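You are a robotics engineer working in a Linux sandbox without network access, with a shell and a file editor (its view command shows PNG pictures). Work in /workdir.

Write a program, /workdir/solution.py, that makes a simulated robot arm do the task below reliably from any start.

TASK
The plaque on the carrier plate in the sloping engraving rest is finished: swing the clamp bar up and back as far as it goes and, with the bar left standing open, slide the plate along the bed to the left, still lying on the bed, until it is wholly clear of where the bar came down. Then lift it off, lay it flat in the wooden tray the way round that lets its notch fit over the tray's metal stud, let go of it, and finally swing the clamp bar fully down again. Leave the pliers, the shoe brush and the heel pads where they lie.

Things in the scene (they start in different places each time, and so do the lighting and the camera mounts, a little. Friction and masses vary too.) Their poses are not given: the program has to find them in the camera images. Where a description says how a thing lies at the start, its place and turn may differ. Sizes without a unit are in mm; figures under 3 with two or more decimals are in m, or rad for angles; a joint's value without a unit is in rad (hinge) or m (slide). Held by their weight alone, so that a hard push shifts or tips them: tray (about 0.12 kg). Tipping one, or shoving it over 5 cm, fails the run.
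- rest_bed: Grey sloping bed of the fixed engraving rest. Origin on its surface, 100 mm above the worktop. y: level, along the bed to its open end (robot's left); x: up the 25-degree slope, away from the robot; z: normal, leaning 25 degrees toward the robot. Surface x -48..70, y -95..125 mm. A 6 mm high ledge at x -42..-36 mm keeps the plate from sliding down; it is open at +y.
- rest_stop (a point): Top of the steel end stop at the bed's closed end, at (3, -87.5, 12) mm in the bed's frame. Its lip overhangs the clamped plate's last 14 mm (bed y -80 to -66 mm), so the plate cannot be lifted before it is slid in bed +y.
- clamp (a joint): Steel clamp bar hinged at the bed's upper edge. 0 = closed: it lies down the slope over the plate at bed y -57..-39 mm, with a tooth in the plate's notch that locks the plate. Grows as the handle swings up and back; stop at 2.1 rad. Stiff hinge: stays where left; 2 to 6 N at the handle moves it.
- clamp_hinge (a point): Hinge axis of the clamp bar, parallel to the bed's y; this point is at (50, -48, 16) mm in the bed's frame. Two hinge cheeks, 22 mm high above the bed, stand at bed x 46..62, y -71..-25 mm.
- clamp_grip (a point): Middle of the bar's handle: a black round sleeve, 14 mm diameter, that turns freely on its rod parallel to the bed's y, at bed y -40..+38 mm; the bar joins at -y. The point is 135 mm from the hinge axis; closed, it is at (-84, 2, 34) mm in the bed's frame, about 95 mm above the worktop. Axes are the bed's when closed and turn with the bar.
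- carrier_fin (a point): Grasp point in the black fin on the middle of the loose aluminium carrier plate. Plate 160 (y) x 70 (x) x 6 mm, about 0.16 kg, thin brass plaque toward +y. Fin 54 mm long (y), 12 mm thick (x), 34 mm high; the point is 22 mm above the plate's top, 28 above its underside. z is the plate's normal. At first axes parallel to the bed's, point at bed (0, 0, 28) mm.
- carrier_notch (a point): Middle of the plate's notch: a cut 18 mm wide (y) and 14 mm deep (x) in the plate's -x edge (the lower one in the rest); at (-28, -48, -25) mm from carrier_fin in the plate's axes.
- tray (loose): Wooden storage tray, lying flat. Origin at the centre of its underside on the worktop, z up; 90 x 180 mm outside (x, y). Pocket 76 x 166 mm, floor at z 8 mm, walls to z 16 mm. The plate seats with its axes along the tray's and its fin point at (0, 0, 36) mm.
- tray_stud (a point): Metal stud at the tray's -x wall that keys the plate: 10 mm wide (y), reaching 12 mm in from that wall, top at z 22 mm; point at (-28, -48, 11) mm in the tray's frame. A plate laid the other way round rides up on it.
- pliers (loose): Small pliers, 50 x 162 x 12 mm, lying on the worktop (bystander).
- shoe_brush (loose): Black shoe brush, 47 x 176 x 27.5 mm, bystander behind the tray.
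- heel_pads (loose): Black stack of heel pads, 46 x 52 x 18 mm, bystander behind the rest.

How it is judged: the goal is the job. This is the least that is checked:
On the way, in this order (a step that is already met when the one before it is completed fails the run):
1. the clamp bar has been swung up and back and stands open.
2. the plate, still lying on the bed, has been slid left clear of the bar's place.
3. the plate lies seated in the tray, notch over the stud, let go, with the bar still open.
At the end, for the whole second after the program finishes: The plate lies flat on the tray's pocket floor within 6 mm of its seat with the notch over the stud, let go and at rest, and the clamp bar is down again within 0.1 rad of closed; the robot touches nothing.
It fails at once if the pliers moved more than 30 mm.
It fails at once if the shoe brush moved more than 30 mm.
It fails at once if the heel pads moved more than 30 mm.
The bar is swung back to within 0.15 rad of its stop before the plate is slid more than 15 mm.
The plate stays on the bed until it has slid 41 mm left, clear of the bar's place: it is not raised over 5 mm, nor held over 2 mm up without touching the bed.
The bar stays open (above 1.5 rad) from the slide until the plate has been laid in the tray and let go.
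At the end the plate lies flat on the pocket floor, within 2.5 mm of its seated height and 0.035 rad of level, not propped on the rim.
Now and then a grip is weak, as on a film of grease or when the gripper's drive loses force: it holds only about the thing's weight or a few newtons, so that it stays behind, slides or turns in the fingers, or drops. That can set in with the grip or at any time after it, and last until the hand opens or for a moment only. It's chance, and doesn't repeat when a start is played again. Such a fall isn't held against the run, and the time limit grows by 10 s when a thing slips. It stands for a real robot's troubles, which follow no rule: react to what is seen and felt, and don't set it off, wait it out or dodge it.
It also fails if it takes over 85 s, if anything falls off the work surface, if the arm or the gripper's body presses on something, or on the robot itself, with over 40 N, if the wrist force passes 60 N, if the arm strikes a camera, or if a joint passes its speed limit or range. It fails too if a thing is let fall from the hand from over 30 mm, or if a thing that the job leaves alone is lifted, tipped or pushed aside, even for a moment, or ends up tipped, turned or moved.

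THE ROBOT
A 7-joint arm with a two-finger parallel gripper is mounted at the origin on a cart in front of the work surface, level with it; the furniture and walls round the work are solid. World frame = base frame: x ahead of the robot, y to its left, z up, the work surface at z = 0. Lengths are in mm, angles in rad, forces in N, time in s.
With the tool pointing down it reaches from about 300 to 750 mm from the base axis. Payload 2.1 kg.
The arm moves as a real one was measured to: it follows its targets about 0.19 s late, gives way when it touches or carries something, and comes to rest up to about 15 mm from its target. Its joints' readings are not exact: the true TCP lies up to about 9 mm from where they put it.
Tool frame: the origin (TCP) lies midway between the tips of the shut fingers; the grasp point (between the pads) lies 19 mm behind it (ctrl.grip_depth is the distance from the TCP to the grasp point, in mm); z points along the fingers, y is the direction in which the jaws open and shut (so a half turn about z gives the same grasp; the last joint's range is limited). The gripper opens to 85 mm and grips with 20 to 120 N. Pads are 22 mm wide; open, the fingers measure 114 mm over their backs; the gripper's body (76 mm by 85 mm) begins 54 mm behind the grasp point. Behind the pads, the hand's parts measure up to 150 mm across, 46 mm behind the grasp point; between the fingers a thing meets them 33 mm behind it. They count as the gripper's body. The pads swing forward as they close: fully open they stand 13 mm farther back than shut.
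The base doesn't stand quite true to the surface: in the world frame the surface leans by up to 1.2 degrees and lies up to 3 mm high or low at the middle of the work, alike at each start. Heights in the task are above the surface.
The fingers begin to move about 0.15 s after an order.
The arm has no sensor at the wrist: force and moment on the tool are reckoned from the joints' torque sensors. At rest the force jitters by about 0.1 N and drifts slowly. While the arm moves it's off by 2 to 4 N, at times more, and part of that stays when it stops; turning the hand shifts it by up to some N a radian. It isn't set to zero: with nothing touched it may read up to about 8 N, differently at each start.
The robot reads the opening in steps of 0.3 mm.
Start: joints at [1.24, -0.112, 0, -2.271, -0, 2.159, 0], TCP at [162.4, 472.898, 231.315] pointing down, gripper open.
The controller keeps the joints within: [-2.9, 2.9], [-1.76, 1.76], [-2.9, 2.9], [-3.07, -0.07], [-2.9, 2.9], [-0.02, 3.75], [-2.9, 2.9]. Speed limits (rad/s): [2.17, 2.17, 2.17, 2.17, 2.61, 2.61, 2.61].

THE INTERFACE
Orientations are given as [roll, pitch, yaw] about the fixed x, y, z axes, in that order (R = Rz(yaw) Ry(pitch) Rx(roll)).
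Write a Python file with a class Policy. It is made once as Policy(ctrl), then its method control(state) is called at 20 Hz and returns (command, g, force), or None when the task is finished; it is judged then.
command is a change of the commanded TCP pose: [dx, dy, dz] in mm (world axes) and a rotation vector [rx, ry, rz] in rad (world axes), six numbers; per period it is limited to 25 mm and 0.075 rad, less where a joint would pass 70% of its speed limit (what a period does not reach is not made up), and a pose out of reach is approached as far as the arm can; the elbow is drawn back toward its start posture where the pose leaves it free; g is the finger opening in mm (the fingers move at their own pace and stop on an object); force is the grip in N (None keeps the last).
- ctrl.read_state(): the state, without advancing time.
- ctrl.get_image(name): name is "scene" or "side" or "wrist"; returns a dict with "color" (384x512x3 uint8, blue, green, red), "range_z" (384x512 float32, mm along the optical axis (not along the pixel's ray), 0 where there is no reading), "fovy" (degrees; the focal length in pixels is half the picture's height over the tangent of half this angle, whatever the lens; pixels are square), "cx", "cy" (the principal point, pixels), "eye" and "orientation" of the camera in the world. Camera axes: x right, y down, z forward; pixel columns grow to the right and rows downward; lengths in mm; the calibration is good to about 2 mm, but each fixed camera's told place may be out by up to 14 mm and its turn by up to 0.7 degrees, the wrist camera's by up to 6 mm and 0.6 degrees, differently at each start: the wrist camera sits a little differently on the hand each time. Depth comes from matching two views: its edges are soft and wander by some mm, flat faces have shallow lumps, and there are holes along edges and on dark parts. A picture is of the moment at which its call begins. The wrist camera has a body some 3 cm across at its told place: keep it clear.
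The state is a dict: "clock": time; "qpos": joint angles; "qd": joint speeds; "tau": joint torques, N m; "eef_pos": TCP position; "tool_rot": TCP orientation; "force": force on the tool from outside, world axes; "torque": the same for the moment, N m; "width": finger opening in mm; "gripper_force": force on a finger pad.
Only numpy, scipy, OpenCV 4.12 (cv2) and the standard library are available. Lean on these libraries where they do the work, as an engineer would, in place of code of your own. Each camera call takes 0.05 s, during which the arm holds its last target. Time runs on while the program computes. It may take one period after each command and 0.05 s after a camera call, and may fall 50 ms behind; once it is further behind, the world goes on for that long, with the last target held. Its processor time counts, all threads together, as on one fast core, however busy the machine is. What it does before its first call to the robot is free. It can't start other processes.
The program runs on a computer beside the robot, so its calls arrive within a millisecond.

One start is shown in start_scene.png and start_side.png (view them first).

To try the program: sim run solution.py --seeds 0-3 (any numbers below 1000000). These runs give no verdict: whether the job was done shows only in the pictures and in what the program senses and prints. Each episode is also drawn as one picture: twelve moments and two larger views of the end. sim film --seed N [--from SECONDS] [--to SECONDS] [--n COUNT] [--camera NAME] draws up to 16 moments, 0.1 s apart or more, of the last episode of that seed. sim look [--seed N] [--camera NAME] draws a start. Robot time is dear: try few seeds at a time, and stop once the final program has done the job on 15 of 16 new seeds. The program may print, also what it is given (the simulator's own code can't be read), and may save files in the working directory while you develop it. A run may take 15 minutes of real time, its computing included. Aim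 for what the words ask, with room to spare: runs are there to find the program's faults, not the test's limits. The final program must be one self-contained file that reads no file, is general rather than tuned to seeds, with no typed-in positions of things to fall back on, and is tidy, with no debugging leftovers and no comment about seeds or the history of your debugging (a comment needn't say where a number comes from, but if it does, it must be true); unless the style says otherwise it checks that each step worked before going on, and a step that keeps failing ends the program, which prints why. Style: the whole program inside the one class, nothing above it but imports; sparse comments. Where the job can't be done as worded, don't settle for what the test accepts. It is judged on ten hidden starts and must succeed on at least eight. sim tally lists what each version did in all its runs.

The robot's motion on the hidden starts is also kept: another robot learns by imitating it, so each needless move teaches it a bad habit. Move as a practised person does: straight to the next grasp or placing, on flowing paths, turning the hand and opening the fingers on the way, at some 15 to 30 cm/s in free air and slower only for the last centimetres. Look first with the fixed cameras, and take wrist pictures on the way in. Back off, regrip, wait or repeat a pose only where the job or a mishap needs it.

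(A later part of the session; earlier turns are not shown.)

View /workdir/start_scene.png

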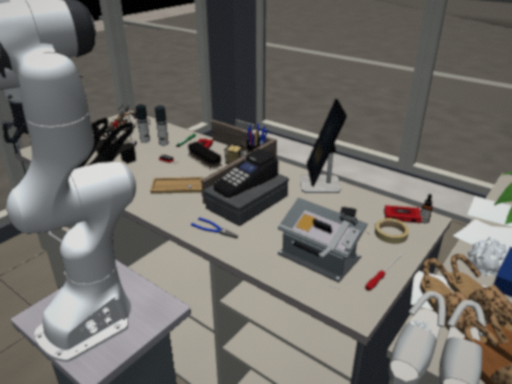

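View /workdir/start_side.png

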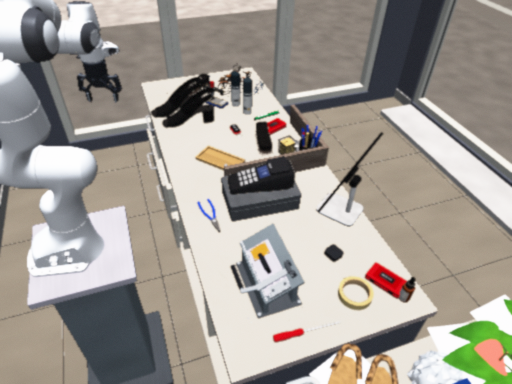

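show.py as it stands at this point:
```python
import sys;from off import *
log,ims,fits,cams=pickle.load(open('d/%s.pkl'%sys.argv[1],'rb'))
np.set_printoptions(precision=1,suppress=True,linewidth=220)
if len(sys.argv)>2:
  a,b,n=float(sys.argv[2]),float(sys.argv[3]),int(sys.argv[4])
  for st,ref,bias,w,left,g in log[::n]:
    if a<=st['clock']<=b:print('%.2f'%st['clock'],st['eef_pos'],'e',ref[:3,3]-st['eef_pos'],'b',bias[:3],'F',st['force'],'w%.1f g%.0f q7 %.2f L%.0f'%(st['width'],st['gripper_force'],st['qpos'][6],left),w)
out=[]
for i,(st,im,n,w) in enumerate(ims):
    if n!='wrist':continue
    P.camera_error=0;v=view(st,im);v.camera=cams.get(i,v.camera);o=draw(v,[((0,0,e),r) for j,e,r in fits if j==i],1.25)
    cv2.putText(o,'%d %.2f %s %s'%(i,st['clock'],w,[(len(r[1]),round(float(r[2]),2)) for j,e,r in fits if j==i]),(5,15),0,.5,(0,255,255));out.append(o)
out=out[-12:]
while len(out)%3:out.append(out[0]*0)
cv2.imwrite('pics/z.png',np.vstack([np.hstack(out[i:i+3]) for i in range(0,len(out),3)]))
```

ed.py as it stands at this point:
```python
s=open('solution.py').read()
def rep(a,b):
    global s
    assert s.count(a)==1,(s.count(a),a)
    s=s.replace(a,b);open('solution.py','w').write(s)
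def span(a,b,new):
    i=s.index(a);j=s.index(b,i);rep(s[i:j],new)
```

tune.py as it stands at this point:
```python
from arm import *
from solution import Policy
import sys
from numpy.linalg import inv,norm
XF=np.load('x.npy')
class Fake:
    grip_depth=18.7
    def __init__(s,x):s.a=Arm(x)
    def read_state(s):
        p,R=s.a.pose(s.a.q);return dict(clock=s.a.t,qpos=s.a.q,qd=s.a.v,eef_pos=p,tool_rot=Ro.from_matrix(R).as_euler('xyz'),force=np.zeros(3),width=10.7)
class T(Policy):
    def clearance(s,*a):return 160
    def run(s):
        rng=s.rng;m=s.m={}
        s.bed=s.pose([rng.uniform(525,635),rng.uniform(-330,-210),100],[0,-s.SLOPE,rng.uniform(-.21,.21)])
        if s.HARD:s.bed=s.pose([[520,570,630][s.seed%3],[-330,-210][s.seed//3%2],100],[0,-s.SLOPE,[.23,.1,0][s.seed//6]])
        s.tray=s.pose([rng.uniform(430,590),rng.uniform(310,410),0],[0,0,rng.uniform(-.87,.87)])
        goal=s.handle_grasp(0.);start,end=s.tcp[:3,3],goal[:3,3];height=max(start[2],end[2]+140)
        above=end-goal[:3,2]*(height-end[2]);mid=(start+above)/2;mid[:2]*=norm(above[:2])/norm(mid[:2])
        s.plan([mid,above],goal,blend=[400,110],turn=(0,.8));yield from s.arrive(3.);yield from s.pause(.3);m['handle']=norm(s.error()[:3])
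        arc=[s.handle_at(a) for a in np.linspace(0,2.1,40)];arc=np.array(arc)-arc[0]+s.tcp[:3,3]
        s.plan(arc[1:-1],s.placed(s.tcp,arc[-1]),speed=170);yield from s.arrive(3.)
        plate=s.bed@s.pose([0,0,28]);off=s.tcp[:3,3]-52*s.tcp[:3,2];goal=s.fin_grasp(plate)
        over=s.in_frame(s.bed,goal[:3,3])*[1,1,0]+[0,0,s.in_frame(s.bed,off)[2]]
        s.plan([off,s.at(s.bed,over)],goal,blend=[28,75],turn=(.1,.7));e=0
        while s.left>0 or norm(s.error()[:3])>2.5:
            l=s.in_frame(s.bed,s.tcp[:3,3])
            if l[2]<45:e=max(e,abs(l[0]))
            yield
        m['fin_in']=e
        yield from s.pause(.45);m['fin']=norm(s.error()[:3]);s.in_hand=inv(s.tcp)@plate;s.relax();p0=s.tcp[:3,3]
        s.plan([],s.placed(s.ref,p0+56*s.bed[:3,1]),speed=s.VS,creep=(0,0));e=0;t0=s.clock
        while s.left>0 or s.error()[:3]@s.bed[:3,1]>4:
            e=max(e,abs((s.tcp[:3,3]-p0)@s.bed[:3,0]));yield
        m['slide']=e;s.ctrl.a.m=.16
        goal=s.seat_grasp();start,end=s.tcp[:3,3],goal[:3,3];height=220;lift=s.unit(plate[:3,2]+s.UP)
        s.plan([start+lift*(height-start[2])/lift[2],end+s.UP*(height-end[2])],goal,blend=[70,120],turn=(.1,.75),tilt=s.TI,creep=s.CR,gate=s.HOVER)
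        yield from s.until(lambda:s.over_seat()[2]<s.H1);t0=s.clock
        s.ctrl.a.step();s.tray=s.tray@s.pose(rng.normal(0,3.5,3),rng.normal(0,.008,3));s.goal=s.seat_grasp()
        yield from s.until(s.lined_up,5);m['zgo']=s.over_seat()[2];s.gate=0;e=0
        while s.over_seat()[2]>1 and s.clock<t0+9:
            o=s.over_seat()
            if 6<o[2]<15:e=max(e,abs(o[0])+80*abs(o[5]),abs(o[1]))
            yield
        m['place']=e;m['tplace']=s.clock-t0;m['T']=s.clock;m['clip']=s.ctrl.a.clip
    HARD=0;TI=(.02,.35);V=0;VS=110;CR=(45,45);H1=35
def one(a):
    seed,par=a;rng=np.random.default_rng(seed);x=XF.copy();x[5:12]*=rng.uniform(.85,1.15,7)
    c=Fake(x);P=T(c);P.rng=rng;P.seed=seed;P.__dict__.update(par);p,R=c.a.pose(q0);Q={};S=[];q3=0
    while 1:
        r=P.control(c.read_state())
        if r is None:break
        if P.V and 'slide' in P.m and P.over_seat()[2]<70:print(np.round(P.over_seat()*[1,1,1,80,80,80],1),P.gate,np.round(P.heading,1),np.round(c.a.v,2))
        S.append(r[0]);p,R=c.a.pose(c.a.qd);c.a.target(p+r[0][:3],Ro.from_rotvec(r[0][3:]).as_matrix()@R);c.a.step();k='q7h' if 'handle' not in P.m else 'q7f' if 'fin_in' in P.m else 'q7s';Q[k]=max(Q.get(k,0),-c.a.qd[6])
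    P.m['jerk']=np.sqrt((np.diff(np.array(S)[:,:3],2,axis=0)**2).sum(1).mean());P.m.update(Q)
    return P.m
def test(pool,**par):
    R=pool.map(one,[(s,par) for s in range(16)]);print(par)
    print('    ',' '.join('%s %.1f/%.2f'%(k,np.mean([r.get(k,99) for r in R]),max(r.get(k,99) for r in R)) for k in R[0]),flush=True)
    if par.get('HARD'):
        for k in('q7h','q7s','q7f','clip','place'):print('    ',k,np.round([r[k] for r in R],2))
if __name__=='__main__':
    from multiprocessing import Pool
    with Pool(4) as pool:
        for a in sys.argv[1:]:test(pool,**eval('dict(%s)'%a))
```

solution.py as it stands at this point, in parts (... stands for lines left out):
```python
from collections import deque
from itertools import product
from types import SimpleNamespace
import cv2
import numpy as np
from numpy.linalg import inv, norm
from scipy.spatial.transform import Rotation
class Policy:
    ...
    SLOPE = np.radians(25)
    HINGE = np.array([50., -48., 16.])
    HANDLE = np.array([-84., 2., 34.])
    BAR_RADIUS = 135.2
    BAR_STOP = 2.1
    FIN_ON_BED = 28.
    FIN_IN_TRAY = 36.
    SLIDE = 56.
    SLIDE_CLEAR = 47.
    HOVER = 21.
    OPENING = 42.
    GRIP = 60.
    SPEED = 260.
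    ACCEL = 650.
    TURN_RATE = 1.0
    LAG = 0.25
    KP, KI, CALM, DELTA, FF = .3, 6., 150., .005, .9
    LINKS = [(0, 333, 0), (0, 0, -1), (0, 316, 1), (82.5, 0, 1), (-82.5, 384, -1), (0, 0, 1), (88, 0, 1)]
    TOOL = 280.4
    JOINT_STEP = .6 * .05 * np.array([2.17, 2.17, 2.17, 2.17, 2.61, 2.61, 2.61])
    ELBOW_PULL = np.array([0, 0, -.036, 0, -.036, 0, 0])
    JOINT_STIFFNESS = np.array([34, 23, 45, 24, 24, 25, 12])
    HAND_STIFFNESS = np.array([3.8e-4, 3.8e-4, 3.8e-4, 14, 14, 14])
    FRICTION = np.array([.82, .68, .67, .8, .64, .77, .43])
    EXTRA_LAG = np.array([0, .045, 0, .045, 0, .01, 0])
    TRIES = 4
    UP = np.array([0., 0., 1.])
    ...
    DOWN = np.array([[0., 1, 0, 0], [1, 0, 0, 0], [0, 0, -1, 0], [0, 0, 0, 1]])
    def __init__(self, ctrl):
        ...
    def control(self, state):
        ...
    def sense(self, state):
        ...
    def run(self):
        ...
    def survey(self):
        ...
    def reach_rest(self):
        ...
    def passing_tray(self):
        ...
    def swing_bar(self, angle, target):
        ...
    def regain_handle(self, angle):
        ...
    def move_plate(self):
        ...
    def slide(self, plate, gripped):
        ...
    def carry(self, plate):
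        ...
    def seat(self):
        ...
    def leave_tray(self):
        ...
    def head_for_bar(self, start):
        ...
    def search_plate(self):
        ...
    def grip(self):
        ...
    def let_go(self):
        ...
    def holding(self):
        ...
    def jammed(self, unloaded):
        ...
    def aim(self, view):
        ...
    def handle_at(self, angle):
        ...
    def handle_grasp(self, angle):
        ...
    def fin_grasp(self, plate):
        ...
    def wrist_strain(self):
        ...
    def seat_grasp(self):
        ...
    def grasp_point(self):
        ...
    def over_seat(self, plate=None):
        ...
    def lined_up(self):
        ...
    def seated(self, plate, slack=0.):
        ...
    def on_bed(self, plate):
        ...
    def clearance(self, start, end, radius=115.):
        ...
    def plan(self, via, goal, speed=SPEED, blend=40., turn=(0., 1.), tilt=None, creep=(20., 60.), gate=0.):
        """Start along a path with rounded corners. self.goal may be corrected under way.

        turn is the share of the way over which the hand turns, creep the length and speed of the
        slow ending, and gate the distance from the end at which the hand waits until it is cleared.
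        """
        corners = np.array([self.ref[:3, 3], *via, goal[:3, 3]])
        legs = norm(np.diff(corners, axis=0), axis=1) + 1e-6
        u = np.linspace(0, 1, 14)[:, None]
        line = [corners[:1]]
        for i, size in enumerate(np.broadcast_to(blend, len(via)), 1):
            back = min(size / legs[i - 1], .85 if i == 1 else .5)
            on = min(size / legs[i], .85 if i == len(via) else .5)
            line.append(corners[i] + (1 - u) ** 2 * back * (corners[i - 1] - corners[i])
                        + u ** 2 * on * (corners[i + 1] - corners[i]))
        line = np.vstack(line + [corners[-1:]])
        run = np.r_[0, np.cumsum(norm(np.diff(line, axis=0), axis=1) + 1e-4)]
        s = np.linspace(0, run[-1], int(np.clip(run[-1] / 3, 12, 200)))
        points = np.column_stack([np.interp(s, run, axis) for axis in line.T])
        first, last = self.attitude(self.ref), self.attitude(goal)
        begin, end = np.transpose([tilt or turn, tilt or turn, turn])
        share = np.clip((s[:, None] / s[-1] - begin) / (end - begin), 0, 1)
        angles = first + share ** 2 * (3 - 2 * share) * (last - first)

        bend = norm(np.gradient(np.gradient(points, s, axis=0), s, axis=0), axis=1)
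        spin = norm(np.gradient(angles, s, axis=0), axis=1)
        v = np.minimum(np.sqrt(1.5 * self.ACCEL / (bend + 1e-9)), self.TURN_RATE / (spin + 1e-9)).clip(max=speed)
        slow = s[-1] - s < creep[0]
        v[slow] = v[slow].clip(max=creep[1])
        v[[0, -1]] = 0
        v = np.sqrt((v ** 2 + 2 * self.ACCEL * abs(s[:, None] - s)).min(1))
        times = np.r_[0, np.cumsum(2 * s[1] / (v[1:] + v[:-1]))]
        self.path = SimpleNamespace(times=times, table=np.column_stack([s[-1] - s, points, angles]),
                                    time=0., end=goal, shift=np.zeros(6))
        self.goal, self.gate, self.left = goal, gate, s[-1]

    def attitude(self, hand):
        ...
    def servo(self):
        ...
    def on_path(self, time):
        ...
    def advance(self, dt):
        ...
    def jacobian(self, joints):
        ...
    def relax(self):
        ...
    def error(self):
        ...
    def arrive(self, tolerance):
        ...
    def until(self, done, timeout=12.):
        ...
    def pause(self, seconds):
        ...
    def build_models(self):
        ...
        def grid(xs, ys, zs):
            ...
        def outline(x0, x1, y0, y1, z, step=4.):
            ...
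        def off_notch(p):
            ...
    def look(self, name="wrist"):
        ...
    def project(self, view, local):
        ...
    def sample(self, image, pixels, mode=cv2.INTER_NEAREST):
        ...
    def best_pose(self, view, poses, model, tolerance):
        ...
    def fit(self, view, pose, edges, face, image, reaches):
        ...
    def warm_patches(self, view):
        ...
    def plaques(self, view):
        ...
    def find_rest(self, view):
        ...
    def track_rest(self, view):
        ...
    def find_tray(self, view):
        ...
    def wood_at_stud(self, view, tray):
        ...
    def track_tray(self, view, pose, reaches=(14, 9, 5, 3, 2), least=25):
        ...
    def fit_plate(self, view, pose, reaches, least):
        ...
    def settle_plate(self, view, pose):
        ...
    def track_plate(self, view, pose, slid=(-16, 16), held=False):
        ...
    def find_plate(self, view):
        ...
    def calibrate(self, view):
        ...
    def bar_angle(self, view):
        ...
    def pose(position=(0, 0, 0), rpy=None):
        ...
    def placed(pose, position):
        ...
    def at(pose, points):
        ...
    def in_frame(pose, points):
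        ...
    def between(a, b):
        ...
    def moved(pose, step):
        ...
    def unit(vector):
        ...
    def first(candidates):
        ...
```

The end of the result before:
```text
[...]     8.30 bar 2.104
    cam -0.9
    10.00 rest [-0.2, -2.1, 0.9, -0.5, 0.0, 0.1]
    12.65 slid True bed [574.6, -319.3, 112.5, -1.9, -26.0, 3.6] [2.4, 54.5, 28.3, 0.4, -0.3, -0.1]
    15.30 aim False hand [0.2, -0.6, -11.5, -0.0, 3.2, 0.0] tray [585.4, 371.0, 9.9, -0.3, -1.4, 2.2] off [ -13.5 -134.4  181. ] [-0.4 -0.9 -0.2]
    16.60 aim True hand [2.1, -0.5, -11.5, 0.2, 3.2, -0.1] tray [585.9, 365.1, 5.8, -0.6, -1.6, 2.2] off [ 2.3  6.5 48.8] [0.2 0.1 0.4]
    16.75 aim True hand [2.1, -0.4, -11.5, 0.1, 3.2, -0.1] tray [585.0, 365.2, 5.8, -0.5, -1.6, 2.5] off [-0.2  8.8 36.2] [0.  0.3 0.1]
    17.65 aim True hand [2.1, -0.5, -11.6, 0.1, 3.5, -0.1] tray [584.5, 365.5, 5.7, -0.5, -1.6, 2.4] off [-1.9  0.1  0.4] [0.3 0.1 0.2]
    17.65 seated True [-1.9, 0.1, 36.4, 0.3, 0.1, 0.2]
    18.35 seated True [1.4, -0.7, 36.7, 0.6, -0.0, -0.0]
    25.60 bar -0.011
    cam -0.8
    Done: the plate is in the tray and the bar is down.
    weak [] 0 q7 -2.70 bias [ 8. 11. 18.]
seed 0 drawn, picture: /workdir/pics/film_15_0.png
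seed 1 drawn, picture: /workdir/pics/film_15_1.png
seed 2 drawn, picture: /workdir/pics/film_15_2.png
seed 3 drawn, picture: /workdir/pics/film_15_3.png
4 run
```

```bash
cd /workdir; python3 show.py 0ccf 15.5 17.5 1 | cut -c1-150;python3 show.py adca 15.8 18.4 2 | cut -c1-150; python3 show.py 5dcd 3.8 13 3 | cut -c1-150
```

View /workdir/pics/film_15_3.png

```text
15.50 [439.6 380.6 163.4] e [  4.5  21.6 -51.2] b [ 3.8 -6.5  7.4] F [ 2.1  0.9 -3.4] w10.7 g60 q7 0.02 L86 move_plate/seat/until
15.55 [438.5 385.3 149.8] e [  5.8  17.2 -47.1] b [ 4.2 -5.9  8.3] F [ 2.5  0.5 -5. ] w10.7 g60 q7 0.04 L76 move_plate/seat/until
15.60 [437.8 389.  136.2] e [  6.7  13.5 -41.3] b [ 4.7 -5.3  9.4] F [ 3.   1.7 -4.3] w10.7 g60 q7 0.05 L68 move_plate/seat/until
15.65 [437.6 391.6 122.9] e [  7.1  10.8 -34.3] b [ 5.3 -4.5 10.6] F [ 4.   1.8 -6.2] w10.7 g60 q7 0.06 L62 move_plate/seat/until
15.70 [437.8 393.4 110.7] e [  7.    9.  -26.7] b [ 6.  -3.6 11.9] F [ 3.7  3.2 -3.6] w10.7 g60 q7 0.07 L58 move_plate/seat/until
15.75 [438.4 394.5 100.3] e [  6.5   7.9 -19.4] b [ 6.7 -2.7 13.4] F [ 2.9  1.2 -5.7] w10.7 g60 q7 0.07 L54 move_plate/seat/until
15.80 [439.5 395.2  91.9] e [  5.5   7.2 -13.3] b [ 7.3 -1.6 14.8] F [ 1.9  1.6 -7.2] w10.7 g60 q7 0.08 L52 move_plate/seat/until
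15.85 [441.  395.9  85.9] e [ 4.   6.5 -9.6] b [ 7.7 -0.7 15.9] F [ 0.2  0.4 -5.4] w10.7 g60 q7 0.08 L50 move_plate/seat/until
15.90 [442.9 396.8  82.3] e [ 2.2  5.5 -8.2] b [ 7.7  0.  16.6] F [ 1.5  2.  -5.7] w10.7 g60 q7 0.08 L48 move_plate/seat/until
15.95 [444.9 397.9  80.8] e [ 0.3  4.4 -9. ] b [ 7.5  0.6 16.7] F [ 2.2  2.4 -5.5] w10.7 g60 q7 0.08 L45 move_plate/seat/until
16.00 [446.8 399.1  80.8] e [ -1.5   3.2 -11.2] b [ 7.   1.  16.4] F [ 2.3  2.1 -4.6] w10.7 g60 q7 0.08 L43 move_plate/seat/until
16.05 [448.1 400.2  81.4] e [ -2.7   2.1 -14. ] b [ 6.5  1.3 15.8] F [ 2.6  1.5 -4.1] w10.7 g60 q7 0.08 L41 move_plate/seat/until
16.10 [448.7 401.1  81.7] e [ -3.3   1.1 -16.6] b [ 6.1  1.5 15. ] F [ 3.   2.2 -4.1] w10.7 g60 q7 0.08 L39 move_plate/seat/until
16.15 [448.7 401.8  81.3] e [ -3.2   0.4 -18.5] b [ 5.7  1.6 13.9] F [ 2.2  1.4 -4.5] w10.7 g60 q7 0.08 L36 move_plate/seat/until
16.20 [448.4 402.4  80.1] e [ -2.8  -0.2 -19.5] b [ 5.3  1.6 12.6] F [ 2.9  1.  -3.7] w10.7 g60 q7 0.08 L34 move_plate/seat/until
16.25 [448.  402.8  78. ] e [ -2.4  -0.6 -19.7] b [ 4.9  1.5 11.3] F [ 2.5  1.  -1.9] w10.7 g60 q7 0.08 L32 move_plate/seat/until
16.30 [447.5 402.9  75. ] e [ -1.8  -0.7 -19. ] b [ 4.5  1.4 10.2] F [ 2.2  1.1 -3.2] w10.7 g60 q7 0.08 L30 move_plate/seat/until
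16.35 [447.1 402.7  71.4] e [ -2.    2.7 -19.6] b [3.9 1.6 8.7] F [-0.   0.4 -2. ] w10.7 g60 q7 0.08 L25 move_plate/seat/until
16.45 [446.7 401.6  63.1] e [ -1.7   4.4 -13.6] b [3.7 1.8 8.4] F [ 4.5  1.2 -4.8] w10.7 g60 q7 0.08 L23 move_plate/seat/until
16.50 [446.6 400.9  59.2] e [ -1.8   5.9 -11.7] b [3.3 2.3 8.4] F [ 4.5  1.4 -5.4] w10.7 g60 q7 0.08 L21 move_plate/seat/until
16.60 [446.6 401.3  52.8] e [-1.9  5.7 -5.3] b [3.2 2.3 9.2] F [ 4.   1.8 -4.6] w10.7 g60 q7 0.08 L21 move_plate/seat/until
16.65 [445.9 402.1  50.2] e [-1.3  5.  -2.7] b [3.  3.1 9.2] F [ 2.9  2.2 -5.4] w10.7 g60 q7 0.08 L21 move_plate/seat/until
16.70 [445.  403.1  48.4] e [-0.4  4.1 -1. ] b [3.1 3.6 9.1] F [ 1.8  1.9 -5.6] w10.7 g60 q7 0.09 L21 move_plate/seat/until
16.75 [444.3 404.3  47.8] e [ 0.3  2.9 -0.3] b [3.4 3.6 9.2] F [ 2.   1.7 -6. ] w10.7 g60 q7 0.09 L21 move_plate/seat/until
16.80 [444.2 405.7  48.2] e [ 0.4  1.5 -0.8] b [3.4 3.7 8.8] F [ 2.9  1.  -6.8] w10.7 g60 q7 0.09 L21 move_plate/seat/until
16.85 [444.5 407.1  49. ] e [ 0.1  0.1 -3.8] b [3.3 3.3 8.7] F [ 2.8  1.5 -4.9] w10.7 g60 q7 0.09 L19 move_plate/seat/until
16.90 [444.9 408.2  49.7] e [-0.2 -1.  -6.7] b [3.1 3.2 8.3] F [ 4.2  0.2 -4.6] w10.7 g60 q7 0.09 L16 move_plate/seat/until
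16.95 [445.2 408.7  50. ] e [-0.5 -1.4 -9.3] b [2.9 3.1 7.9] F [ 3.8 -0.5 -5.3] w10.7 g60 q7 0.09 L14 move_plate/seat/until
17.00 [445.4 408.5  49.8] e [ -0.6  -1.2 -11.3] b [2.9 3.1 7.8] F [ 3.8 -0.9 -4.6] w10.7 g60 q7 0.09 L12 move_plate/seat/until
17.05 [445.5 407.9  48.8] e [ -0.6  -0.7 -12.6] b [2.8 3.1 7.6] F [ 3.7  0.6 -2.9] w10.7 g60 q7 0.09 L10 move_plate/seat/until
17.10 [445.6 407.4  47. ] e [ -0.6  -0.1 -13.1] b [2.7 3.1 7.3] F [ 3.9  0.8 -3.2] w10.7 g60 q7 0.09 L7 move_plate/seat/until
17.15 [445.7 406.9  44.6] e [ -0.7   0.3 -12.9] b [2.5 3.2 6.9] F [ 2.7  0.8 -3.5] w10.7 g60 q7 0.09 L5 move_plate/seat/until
17.20 [445.8 406.6  41.8] e [ -0.7   0.6 -11.8] b [2.3 3.2 6.7] F [ 2.9  1.1 -4.6] w10.7 g60 q7 0.08 L4 move_plate/seat/until
17.25 [445.8 406.4  38.9] e [ -0.7   0.8 -10. ] b [2.2 3.3 6.7] F [ 2.4  0.1 -4.6] w10.7 g60 q7 0.08 L2 move_plate/seat/until
17.30 [445.7 406.3  35.8] e [-0.1  0.   3.3] b [2.2 3.3 6.7] F [-0.3 -0.5  5.6] w10.7 g62 q7 0.08 L51 move_plate/seat/until
17.40 [446.4 408.   35.4] e [-1.  -1.7  7.3] b [2.2 3.3 6.7] F [ 3.  -1.  -4.3] w10.7 g60 q7 0.08 L47 move_plate/seat/until
17.45 [445.9 408.   34.2] e [-0.6 -1.6 12.6] b [2.2 3.3 6.7] F [ 1.6 -2.3 -6.1] w10.7 g60 q7 0.08 L43 move_plate/seat/until
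17.50 [445.8 408.1  34.1] e [-0.6 -1.7 16.6] b [2.2 3.3 6.7] F [ 1.7 -3.  -6.7] w10.7 g60 q7 0.08 L39 move_plate/seat/until
15.85 [573.8 353.3 147.1] e [  9.9  17.  -43.2] b [ 3.2 -8.6  8.1] F [-0.1  1.5 -3.1] w10.7 g60 q7 -0.90 L72 move_plate/seat/until
15.95 [574.2 360.8 119.9] e [  9.8   9.8 -28.1] b [ 4.8 -7.4 10.7] F [ 1.1  0.6 -1.2] w10.7 g60 q7 -0.88 L59 move_plate/seat/until
16.05 [576.  363.8  98.4] e [  8.2   6.8 -12.5] b [ 6.8 -5.8 14.4] F [ 0.2  0.2 -4.9] w10.7 g60 q7 -0.88 L53 move_plate/seat/until
16.15 [579.9 364.3  86.9] e [ 4.4  6.2 -5.6] b [ 7.9 -4.  17.3] F [-1.4 -0.5 -3. ] w10.7 g60 q7 -0.88 L49 move_plate/seat/until
16.25 [585.4 364.3  85.7] e [-1.   6.2 -8.9] b [ 7.2 -2.  17.7] F [-0.7  0.5 -0.7] w10.7 g60 q7 -0.88 L44 move_plate/seat/until
16.35 [589.6 364.5  88.3] e [ -5.1   6.  -16. ] b [ 5.7  0.  16.4] F [ 0.7 -0.8 -0.7] w10.7 g60 q7 -0.88 L40 move_plate/seat/until
16.45 [590.1 365.7  87.8] e [ -5.5   4.8 -20. ] b [ 4.2  1.6 14.1] F [-0.4 -0.9 -0. ] w10.7 g60 q7 -0.89 L35 move_plate/seat/until
16.55 [588.  368.2  83.1] e [ -3.3   2.2 -19.8] b [ 3.1  2.4 11.6] F [-0.1  0.  -2.2] w10.7 g60 q7 -0.89 L31 move_plate/seat/until
16.70 [584.  371.5  70.7] e [  1.3  -7.1 -17.1] b [3.  2.2 9.6] F [ 0.1 -0.4 -2.1] w10.7 g60 q7 -0.89 L24 move_plate/seat/until
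16.85 [583.1 369.5  58.5] e [ 1.5 -6.4 -8.8] b [ 3.5  2.7 10.9] F [-0.7  0.7 -3.8] w10.7 g60 q7 -0.89 L21 move_plate/seat/until
16.95 [583.6 365.4  52.5] e [ 0.9 -2.5 -2.9] b [ 4.1  1.7 10.4] F [-0.7  1.7 -2.2] w10.7 g60 q7 -0.89 L21 move_plate/seat/until
17.05 [585.  362.5  51.1] e [-0.5  0.3 -6.1] b [ 4.   2.3 10.1] F [ 0.6  1.9 -1.5] w10.7 g60 q7 -0.89 L16 move_plate/seat/until
17.15 [587.2 361.7  51.1] e [ -2.6   1.  -10.6] b [ 2.9  2.7 10. ] F [1.9 1.6 0. ] w10.7 g60 q7 -0.90 L12 move_plate/seat/until
17.25 [586.8 361.5  49.1] e [ -2.1   1.1 -13.1] b [2.5 3.  9.9] F [ 2.3  1.8 -0.3] w10.7 g60 q7 -0.90 L7 move_plate/seat/until
17.35 [584.6 362.   45. ] e [  0.2   0.6 -12.9] b [2.6 3.3 8.7] F [0.4 1.9 0.4] w10.7 g60 q7 -0.90 L4 move_plate/seat/until
17.45 [583.  362.9  40. ] e [  1.8  -0.3 -10.1] b [2.9 3.2 8.3] F [ 0.7  1.2 -0.9] w10.7 g60 q7 -0.90 L1 move_plate/seat/until
17.55 [582.2 363.2  34.3] e [ 2.6 -0.6 -5.8] b [3.6 3.  8.2] F [ 0.9  1.1 -2.4] w10.7 g60 q7 -0.91 L0 move_plate/seat/until
17.65 [582.5 362.9  30.6] e [0. 0. 0.] b [4.1 3.1 8.2] F [-0.8 -0.9  1.2] w10.7 g61 q7 -0.91 L0 move_plate/leave_tray/let_go/until
17.80 [585.5 362.9  31.7] e [-3.  -0.  -1.2] b [4.1 3.1 8.2] F [ 1.8  1.2 -1.4] w10.7 g60 q7 -0.92 L0 move_plate/leave_tray/let_go/until
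17.90 [585.5 362.8  31.7] e [-3.   0.1 -1.2] b [4.1 3.1 8.2] F [1.5 0.9 0.3] w16.5 g0 q7 -0.92 L0 move_plate/leave_tray/let_go/until
18.00 [585.3 363.9  32.7] e [ 0.1 -0.6  3.2] b [4.1 3.1 8.2] F [1.2 1.  0.5] w31.4 g0 q7 -0.92 L875 move_plate/leave_tray/until
18.10 [586.  365.1  34.6] e [-0.6 -1.8 10.6] b [4.1 3.1 8.2] F [0.1 0.4 0.2] w41.9 g0 q7 -0.92 L865 move_plate/leave_tray/until
18.20 [589.2 366.8  39. ] e [-3.9 -3.5 22.5] b [3.3 2.4 7.3] F [ 2.4 -2.  -0.5] w41.9 g0 q7 -0.92 L849 move_plate/leave_tray/until
18.30 [591.7 367.7  47.1] e [-6.3 -4.4 37. ] b [2.  1.5 5.7] F [ 3.1  0.5 -1.3] w41.9 g0 q7 -0.93 L826 move_plate/leave_tray/until
3.85 [ 521.1 -219.6  120.7] e [ 11.   -5.9 -23. ] b [6.8 1.6 8.2] F [ 0.3 -0.2 -0.6] w41.9 g0 q7 -1.99 L15 reach_rest/arrive/until
4.00 [ 530.8 -220.1  101. ] e [  3.   -5.9 -12.2] b [ 6.8 -0.6 10.6] F [ 1.3 -0.4 -2.8] w41.9 g0 q7 -2.04 L6 reach_rest/arrive/until
4.15 [ 536.1 -221.8   94.5] e [ -1.3  -4.4 -10.8] b [ 5.7 -2.4 11.3] F [ 0.5 -1.6 -1.2] w41.9 g0 q7 -2.06 L1 reach_rest/arrive/until
4.30 [ 535.6 -226.    90.9] e [-0.7 -0.2 -8.1] b [ 5.  -2.8  9.2] F [ 1.2 -0.6 -0.7] w41.9 g0 q7 -2.08 L0 reach_rest/arrive/until
4.45 [ 535.3 -227.7   88.5] e [-0.3  1.6 -5.7] b [ 4.6 -2.2  6.7] F [3.  0.9 0.3] w41.9 g0 q7 -2.08 L0 reach_rest/arrive/until
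4.60 [ 537.  -224.6   85.7] e [-2.  -1.6 -2.9] b [ 3.5 -3.   4.9] F [1.7 0.6 0.4] w41.9 g0 q7 -2.08 L0 reach_rest/arrive/until
4.75 [ 537.3 -223.6   83.7] e [-2.4 -2.6 -0.9] b [ 2.5 -4.   4.1] F [ 1.8  0.1 -0.5] w41.9 g0 q7 -2.07 L0 reach_rest/arrive/until
4.90 [ 536.5 -226.2   83.1] e [-1.5  0.  -0.3] b [ 2.5 -4.   4.1] F [ 2.3 -0.5 -0.9] w41.9 g0 q7 -2.06 L0 swing_bar/grip/until
5.05 [ 536.1 -227.9   82.6] e [-1.2  1.7  0.2] b [ 2.5 -4.   4.1] F [ 1.6  0.2 -1.5] w28.8 g0 q7 -2.06 L0 swing_bar/grip/until
5.20 [ 538.  -228.5   83.2] e [-3.   2.3 -0.4] b [ 2.5 -4.   4.1] F [3.4 2.5 0.7] w12.3 g64 q7 -2.05 L0 swing_bar/grip/pause/until
5.35 [ 538.1 -228.3   83.3] e [-0.9  0.2  3.1] b [ 2.5 -4.   4.1] F [ 0.6 -0.9 -0.3] w12.3 g64 q7 -2.04 L314 swing_bar/until
5.50 [ 538.2 -228.5   83.6] e [-4.8  1.2 19.4] b [ 2.5 -4.   4.1] F [ 0.5  0.1 -3.6] w12.3 g63 q7 -2.04 L297 swing_bar/until
5.65 [ 537.1 -228.4   87.8] e [-5.5  1.9 40.5] b [ 2.5 -4.   4.1] F [-0.6  0.8 -6.8] w12.3 g63 q7 -2.01 L272 swing_bar/until
5.80 [ 533.3 -227.7  105.1] e [ 1.3  1.2 48.4] b [ 2.5 -4.   4.1] F [-4.9  0.7 -7. ] w12.3 g63 q7 -1.98 L246 swing_bar/until
5.95 [ 531.7 -227.2  132.8] e [10.5 -0.  45. ] b [ 2.5 -4.   4.1] F [-3.7  1.2 -7.3] w12.3 g63 q7 -1.94 L221 swing_bar/until
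6.10 [ 536.5 -227.8  163.1] e [17.7 -0.8 37.3] b [ 2.5 -4.   4.1] F [-3.7  1.  -6.5] w12.3 g63 q7 -1.92 L195 swing_bar/until
6.25 [ 547.5 -229.6  190.4] e [22.6 -1.1 29.6] b [ 2.5 -4.   4.1] F [-1.1 -1.3 -5.9] w12.3 g63 q7 -1.89 L170 swing_bar/until
6.40 [ 562.2 -232.   212.7] e [27.2 -1.3 23.8] b [ 2.5 -4.   4.1] F [-1.4 -1.2 -6. ] w12.3 g63 q7 -1.88 L144 swing_bar/until
6.55 [ 579.2 -234.8  230.1] e [32.1 -1.7 18.9] b [ 2.5 -4.   4.1] F [-2.7 -2.1 -6.1] w12.3 g63 q7 -1.87 L119 swing_bar/until
6.70 [ 598.1 -238.   243.6] e [37.1 -2.  13.5] b [ 2.5 -4.   4.1] F [-1.8 -2.  -6.8] w12.3 g63 q7 -1.86 L93 swing_bar/until
6.85 [ 619.2 -241.6  253.5] e [40.9 -2.1  7. ] b [ 2.5 -4.   4.1] F [-2.6  0.  -4.4] w12.3 g63 q7 -1.85 L68 swing_bar/until
7.00 [ 642.3 -245.5  259.7] e [39.2 -1.5 -0. ] b [ 2.5 -4.   4.1] F [-4.3 -1.9 -2.4] w12.3 g63 q7 -1.84 L46 swing_bar/until
7.15 [ 665.8 -249.4  261.4] e [24.3  1.1 -3.1] b [ 2.5 -4.   4.1] F [-2.5  0.5 -0.9] w12.3 g64 q7 -1.83 L37 swing_bar/until
7.30 [ 682.4 -252.2  260.1] e [13.5  3.  -3.1] b [ 2.5 -4.   4.1] F [-3.5 -1.3 -0.2] w12.3 g64 q7 -1.82 L31 swing_bar/until
7.45 [ 690.3 -253.5  258.8] e [11.4  3.4 -3.3] b [ 2.5 -4.   4.1] F [-3.2  0.2 -1.8] w12.3 g64 q7 -1.82 L25 swing_bar/until
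7.60 [ 692.3 -253.8  258.4] e [15.1  2.8 -4.6] b [ 2.5 -4.   4.1] F [-7.  -0.5 -1.6] w12.3 g64 q7 -1.82 L19 swing_bar/until
7.80 [ 692.1 -253.8  258.3] e [ 0.2  0.1 -0.1] b [ 2.5 -4.   4.1] F [-9.4  0.8 -0.1] w12.3 g64 q7 -1.82 L19 move_plate/let_go/until
7.95 [ 691.4 -253.8  258.2] e [-0.5  0.1  3.2] b [ 2.5 -4.   4.1] F [-1.2 -0.8 -3.1] w25.7 g0 q7 -1.82 L289 move_plate/until
8.10 [ 692.7 -253.7  260. ] e [-5.   0.9 18.1] b [ 2.5 -4.   4.1] F [-0.8 -0.3 -2.3] w41.9 g0 q7 -1.82 L272 move_plate/until
8.25 [ 694.9 -254.5  269.1] e [-16.6   3.8  29.1] b [ 0.9 -3.7  2.7] F [-0.9  0.3 -3.8] w41.9 g0 q7 -1.81 L249 move_plate/until
8.40 [ 690.8 -254.1  288.9] e [-30.9   7.    9.3] b [-0.9 -3.1  1.8] F [ 1.2 -0.2 -1.9] w41.9 g0 q7 -1.81 L230 move_plate/until
8.55 [ 673.8 -251.4  299.4] e [-31.    7.3  -9.5] b [-1.6 -2.4  1.9] F [-0.4 -1.7 -2.1] w41.9 g0 q7 -1.81 L210 move_plate/until
8.70 [ 652.3 -248.6  292.6] e [-26.7   7.6 -11.2] b [-1.3 -1.6  2.6] F [-0.7 -0.6 -2.4] w41.9 g0 q7 -1.82 L191 move_plate/until
8.85 [ 633.9 -246.7  279.7] e [-26.8   9.1  -8.4] b [-0.3 -0.3  4.9] F [ 0.6  0.  -0. ] w41.9 g0 q7 -1.84 L170 move_plate/until
9.00 [ 616.5 -242.2  268.8] e [-27.7   7.9 -13.7] b [0.7 0.5 7.9] F [ 0.6 -0.8 -1.4] w41.9 g0 q7 -1.86 L145 move_plate/until
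9.15 [ 598.5 -235.7  258.6] e [-21.2   3.4 -32.4] b [ 1.4  0.5 10.2] F [ 0.5 -2.5 -1.6] w41.9 g0 q7 -1.90 L113 move_plate/until
9.30 [ 580.5 -229.8  237.4] e [  2.8  -3.8 -47.1] b [ 2.1 -0.1 12.3] F [-2.  -0.4 -0.5] w41.9 g0 q7 -1.95 L76 move_plate/until
9.50 [ 574.1 -227.9  195.5] e [ 26.9  -9.7 -43.4] b [ 3.5 -1.5 14.9] F [-1.5 -1.2 -1.6] w41.9 g0 q7 -2.04 L33 move_plate/arrive/until
9.65 [ 586.8 -231.3  169.3] e [ 20.9  -7.7 -31.1] b [ 4.8 -2.6 16.1] F [ 0.8 -0.5 -0. ] w41.9 g0 q7 -2.08 L18 move_plate/arrive/until
9.80 [ 601.6 -235.4  148.4] e [  9.9  -4.4 -18.3] b [ 6.3 -4.1 14.6] F [-1.8 -0.1 -2.8] w41.9 g0 q7 -2.10 L9 move_plate/arrive/until
9.95 [ 610.7 -238.9  137.1] e [  4.   -1.6 -13.6] b [ 5.6 -4.4 14.3] F [-0.6 -0.2 -3.1] w41.9 g0 q7 -2.11 L1 move_plate/arrive/until
10.10 [ 614.4 -241.4  130.4] e [ 0.9  0.8 -8.1] b [ 5.1 -4.1 12.6] F [ 0.5 -0.8 -3.1] w41.9 g0 q7 -2.12 L0 move_plate/arrive/until
10.25 [ 615. -242.  127.] e [ 0.3  1.4 -4.8] b [ 5.  -3.3 10.4] F [-0.2 -1.7 -3. ] w41.9 g0 q7 -2.12 L0 move_plate/arrive/until
10.40 [ 615.7 -240.6  125.8] e [-0.4  0.  -3.6] b [ 4.7 -3.2  8.6] F [-0.3 -1.4 -2.4] w41.9 g0 q7 -2.12 L0 move_plate/arrive/until
10.55 [ 616.3 -239.2  124.8] e [-1.  -1.4 -2.6] b [ 4.3 -3.8  7. ] F [-0.7 -1.8 -2.7] w41.9 g0 q7 -2.12 L0 move_plate/arrive/until
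10.70 [ 616.  -239.6  123.6] e [-0.7 -1.  -1.4] b [ 3.9 -4.2  6.3] F [ 0.8 -0.6 -2.3] w41.9 g0 q7 -2.12 L0 move_plate/grip/until
10.85 [ 615.5 -240.8  123. ] e [-0.2  0.2 -0.8] b [ 3.9 -4.2  6.3] F [ 0.1 -1.9 -2.6] w41.9 g0 q7 -2.12 L0 move_plate/grip/until
11.00 [ 615.8 -240.9  123.2] e [-0.5  0.3 -1. ] b [ 3.9 -4.2  6.3] F [ 0.5 -2.3 -2.9] w21.2 g0 q7 -2.12 L0 move_plate/grip/until
11.15 [ 616.1 -240.8  123.7] e [-0.9  0.2 -1.5] b [ 3.9 -4.2  6.3] F [-0.7 -0.5  0.7] w10.7 g60 q7 -2.11 L0 move_plate/grip/pause/until
11.30 [ 616.2 -240.8  123.7] e [ 2.5  3.8 -4.2] b [ 3.9 -4.2  6.3] F [-0.9 -1.4 -0.9] w10.7 g60 q7 -2.11 L52 move_plate/slide/slide/until
11.45 [ 616.4 -240.7  123.7] e [ 4.8 19.7 -4.5] b [ 3.9 -4.1  6.3] F [-4.  -2.5  1.7] w10.7 g60 q7 -2.11 L36 move_plate/slide/slide/until
11.60 [ 618.3 -236.1  124.3] e [ 5.5 31.4 -5.5] b [ 3.7 -2.9  6.1] F [-4.1 -2.5  2.2] w10.7 g61 q7 -2.07 L19 move_plate/slide/slide/until
11.75 [ 621.6 -218.6  124.4] e [ 4.4 28.9 -5.9] b [ 3.1 -1.4  5.7] F [-1.3 -2.3  3.7] w10.7 g61 q7 -2.02 L4 move_plate/slide/slide/until
11.90 [ 624.7 -196.5  124. ] e [ 1.9 10.7 -5.6] b [ 2.1 -2.1  5.2] F [-2.6 -1.6  3.1] w10.7 g61 q7 -1.96 L0 move_plate/slide/slide/until
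12.10 [ 625.8 -182.3  123.4] e [-1.5 -2.9  7.4] b [ 1.8 -2.6  5.1] F [-0.3 -0.7  0.6] w10.7 g60 q7 -1.93 L773 move_plate/carry/until
12.25 [ 625.4 -183.6  124.8] e [-6.1 -0.6 27.3] b [ 1.8 -2.6  5.1] F [ 0.8 -0.8 -5.3] w10.7 g60 q7 -1.93 L751 move_plate/carry/until
12.40 [ 626.3 -184.7  137.7] e [-15.5   5.5  48.4] b [ 1.1 -2.8  4.9] F [ 0.2 -0.8 -5.2] w10.7 g60 q7 -1.92 L716 move_plate/carry/until
12.55 [ 622.8 -182.4  167. ] e [-21.2  21.7  46.3] b [-0.  -3.   4.1] F [-0.7 -1.1 -5.4] w10.7 g60 q7 -1.86 L681 move_plate/carry/until
12.70 [ 614.7 -173.   206.4] e [-21.6  44.9  19.8] b [-1.6 -3.3  2.2] F [-0.9 -3.5 -2.6] w10.7 g60 q7 -1.78 L645 move_plate/carry/until
12.85 [ 600.8 -148.1  231.5] e [-14.6  58.3  -4.1] b [-2.3 -3.9 -0.2] F [-1.  -3.3  0.2] w10.7 g60 q7 -1.69 L606 move_plate/carry/until
13.00 [ 588.3 -109.8  233.3] e [-8.6 58.5 -5.9] b [-2.  -4.8 -1.6] F [-0.2 -1.8 -3.5] w10.7 g60 q7 -1.58 L567 move_plate/carry/until
```

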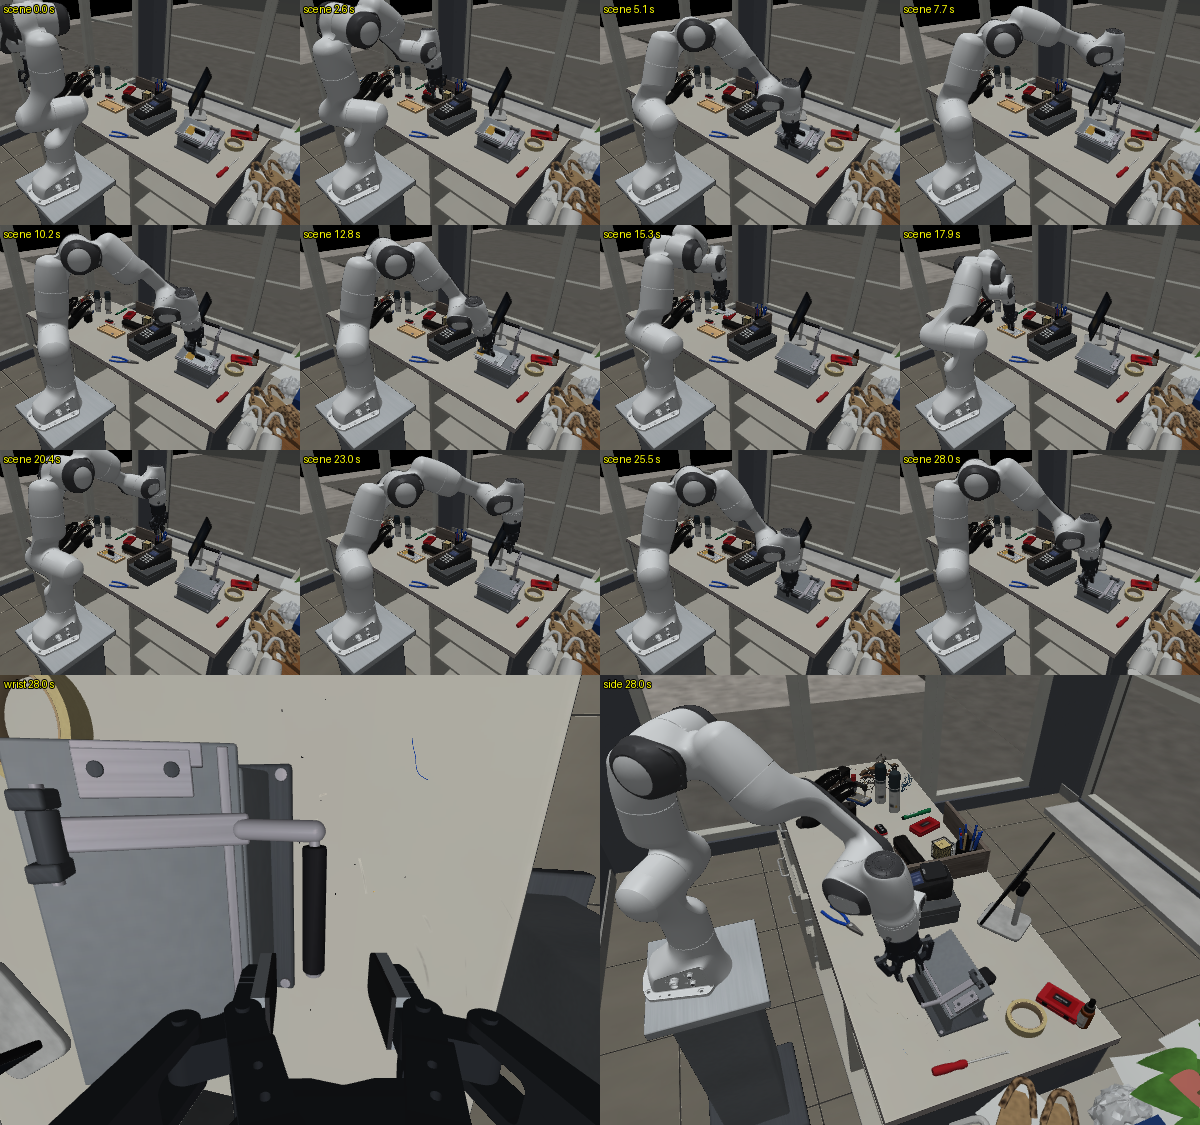

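```bash
cd /workdir; python3 - <<'E'
from ed import *
rep("v = np.sqrt((v ** 2 + 2 * self.ACCEL * abs(s[:, None] - s)).min(1))","""ahead = s - s[:, None]
        v = np.sqrt((v ** 2 + 2 * np.where(ahead > 0, self.BRAKE * ahead, -self.ACCEL * ahead)).min(1))""")
rep("    ACCEL = 650.\n","    ACCEL = 650.\n    BRAKE = 450.\n")
rep("LAG = 0.25","LAG = 0.2")
t=open('tune.py').read()
i=t.index("        yield from s.until(lambda:s.over_seat()[2]<s.H1)");j=t.index("        m['place']=e")
t=t[:i]+"""        yield from s.until(lambda:s.over_seat()[2]<48);t0=s.clock;true=s.tray@s.pose(rng.normal(0,3.,3),rng.normal(0,.006,3));e=0;k=0;rms=[]
        while s.over_seat()[2]>1 and s.clock<t0+4:
            if k%4==0 and s.gate:
                s.ctrl.a.step();s.tray=true@s.pose(rng.normal(0,.4,3),rng.normal(0,.002,3));s.goal=s.seat_grasp();h=s.over_seat()[2]
            k+=1
            if s.gate and h<33 and s.lined_up():s.gate=0;m['zgo']=s.over_seat()[2]
            o=s.over_seat()
            if 5<o[2]<15:e=max(e,abs(o[0])+80*abs(o[5]),abs(o[1]))
            yield
        m['bias']=s.bmax
"""+t[j:]
t=t.replace("CR=(45,45)","CR=(55,36);bmax=0").replace("        S.append(r[0])","        P.bmax=max(P.bmax,abs(P.bias[:3]).max());X.append(c.a.pose(c.a.q)[0]);S.append(r[0])").replace("S=[];","S=[];X=[];").replace("P.m.update(Q)","P.m.update(Q);P.m['xj']=np.sqrt((np.diff(X,3,axis=0)**2).sum(1).mean())*10")
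open('tune.py','w').write(t)
E
cat > opt.py <<'E'
from tune import *
from multiprocessing import Pool
def par(z):return dict(KP=max(z[0],0),KI=max(z[1],.5),CALM=np.exp(z[2]),DELTA=np.exp(z[3]),FF=z[4],EXTRA_LAG=np.array([z[5],z[6],z[5],z[7],z[8],z[9],z[8]]))
def cost(a):
    z,g=a;R=[one((100+g*6+s,par(z))) for s in range(6)];m=lambda k:np.mean([r.get(k,30) for r in R])
    return 2.5*m('place')+1.2*m('tplace')+.4*m('handle')+.4*m('fin')+.15*m('fin_in')+.5*m('slide')+.6*m('T')+.4*m('jerk')+.5*m('xj')+.1*m('bias')
mu=np.array([.3,4.5,np.log(120),np.log(.005),.85,-.01,.04,.04,-.01,0]);sd=np.array([.2,1.5,.4,.4,.12,.02,.02,.02,.02,.02]);rng=np.random.default_rng(0)
with Pool(4) as pool:
    for g in range(12):
        Z=mu+sd*rng.normal(size=(32,10));c=np.array(pool.map(cost,[(z,g) for z in Z]));E=Z[np.argsort(c)[:8]]
        sd=.7*sd+.3*np.sqrt(((E-mu)**2).mean(0));mu=E.mean(0);print(np.median(c),c.min(),flush=True)
    test(pool,**par(mu));print(sd)
E
python3 tune.py "" "LAG=.25"; time python3 opt.py
```

```text
{}
     handle 1.4/2.44 fin_in 5.0/8.06 fin 0.8/1.96 slide 1.5/3.79 zgo 23.8/28.95 bias 14.8/15.76 place 1.5/3.04 tplace 1.3/1.60 T 16.3/17.85 clip 0.8/1.55 jerk 2.3/2.98 q7h 2.5/2.74 q7s 2.6/2.80 q7f 2.6/2.72 xj 7.0/8.28
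{'LAG': 0.25}
     handle 1.5/2.10 fin_in 3.1/4.23 fin 1.3/2.30 slide 1.3/3.28 zgo 24.3/32.66 bias 18.2/19.43 place 1.0/1.68 tplace 1.3/1.50 T 16.8/18.40 clip 0.7/1.53 jerk 2.1/2.40 q7h 2.5/2.74 q7s 2.6/2.77 q7f 2.5/2.73 xj 6.5/7.63
25.186816624776977 23.043529121925932
25.56887218414647 22.140928648543458
25.5138168974117 23.475464270191107
25.18302269227513 22.9613724762163
26.530111951230673 23.42155912294629
24.427012995376813 22.989389759742842
25.280689046702516 22.71575624173444
24.18053108762128 22.231916609716972
24.118509612243784 22.565975501009543
23.380319731252264 21.335277113321784
22.83775987012841 21.582201646926833
23.083869470880295 22.32426994281486
{'KP': np.float64(0.6080709257359784), 'KI': np.float64(3.1207854267161053), 'CALM': np.float64(31.013552836963854), 'DELTA': np.float64(0.005252218761342026), 'FF': np.float64(0.7318649857865718), 'EXTRA_LAG': array([0.019, 0.015, 0.019, 0.062, 0.004, 0.029, 0.004])}
     handle 1.8/2.47 fin_in 2.8/4.78 fin 1.5/2.19 slide 2.1/4.10 zgo 19.8/25.42 bias 9.6/10.63 place 0.9/1.59 tplace 1.7/1.85 T 16.1/17.35 clip 0.8/1.54 jerk 2.1/2.47 q7h 2.5/2.74 q7s 2.6/2.78 q7f 2.6/2.73 xj 7.0/7.75
[0.129 0.799 0.411 0.233 0.07  0.017 0.012 0.011 0.018 0.014]

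real	5m33.160s
user	21m43.335s
sys	0m3.853s
```

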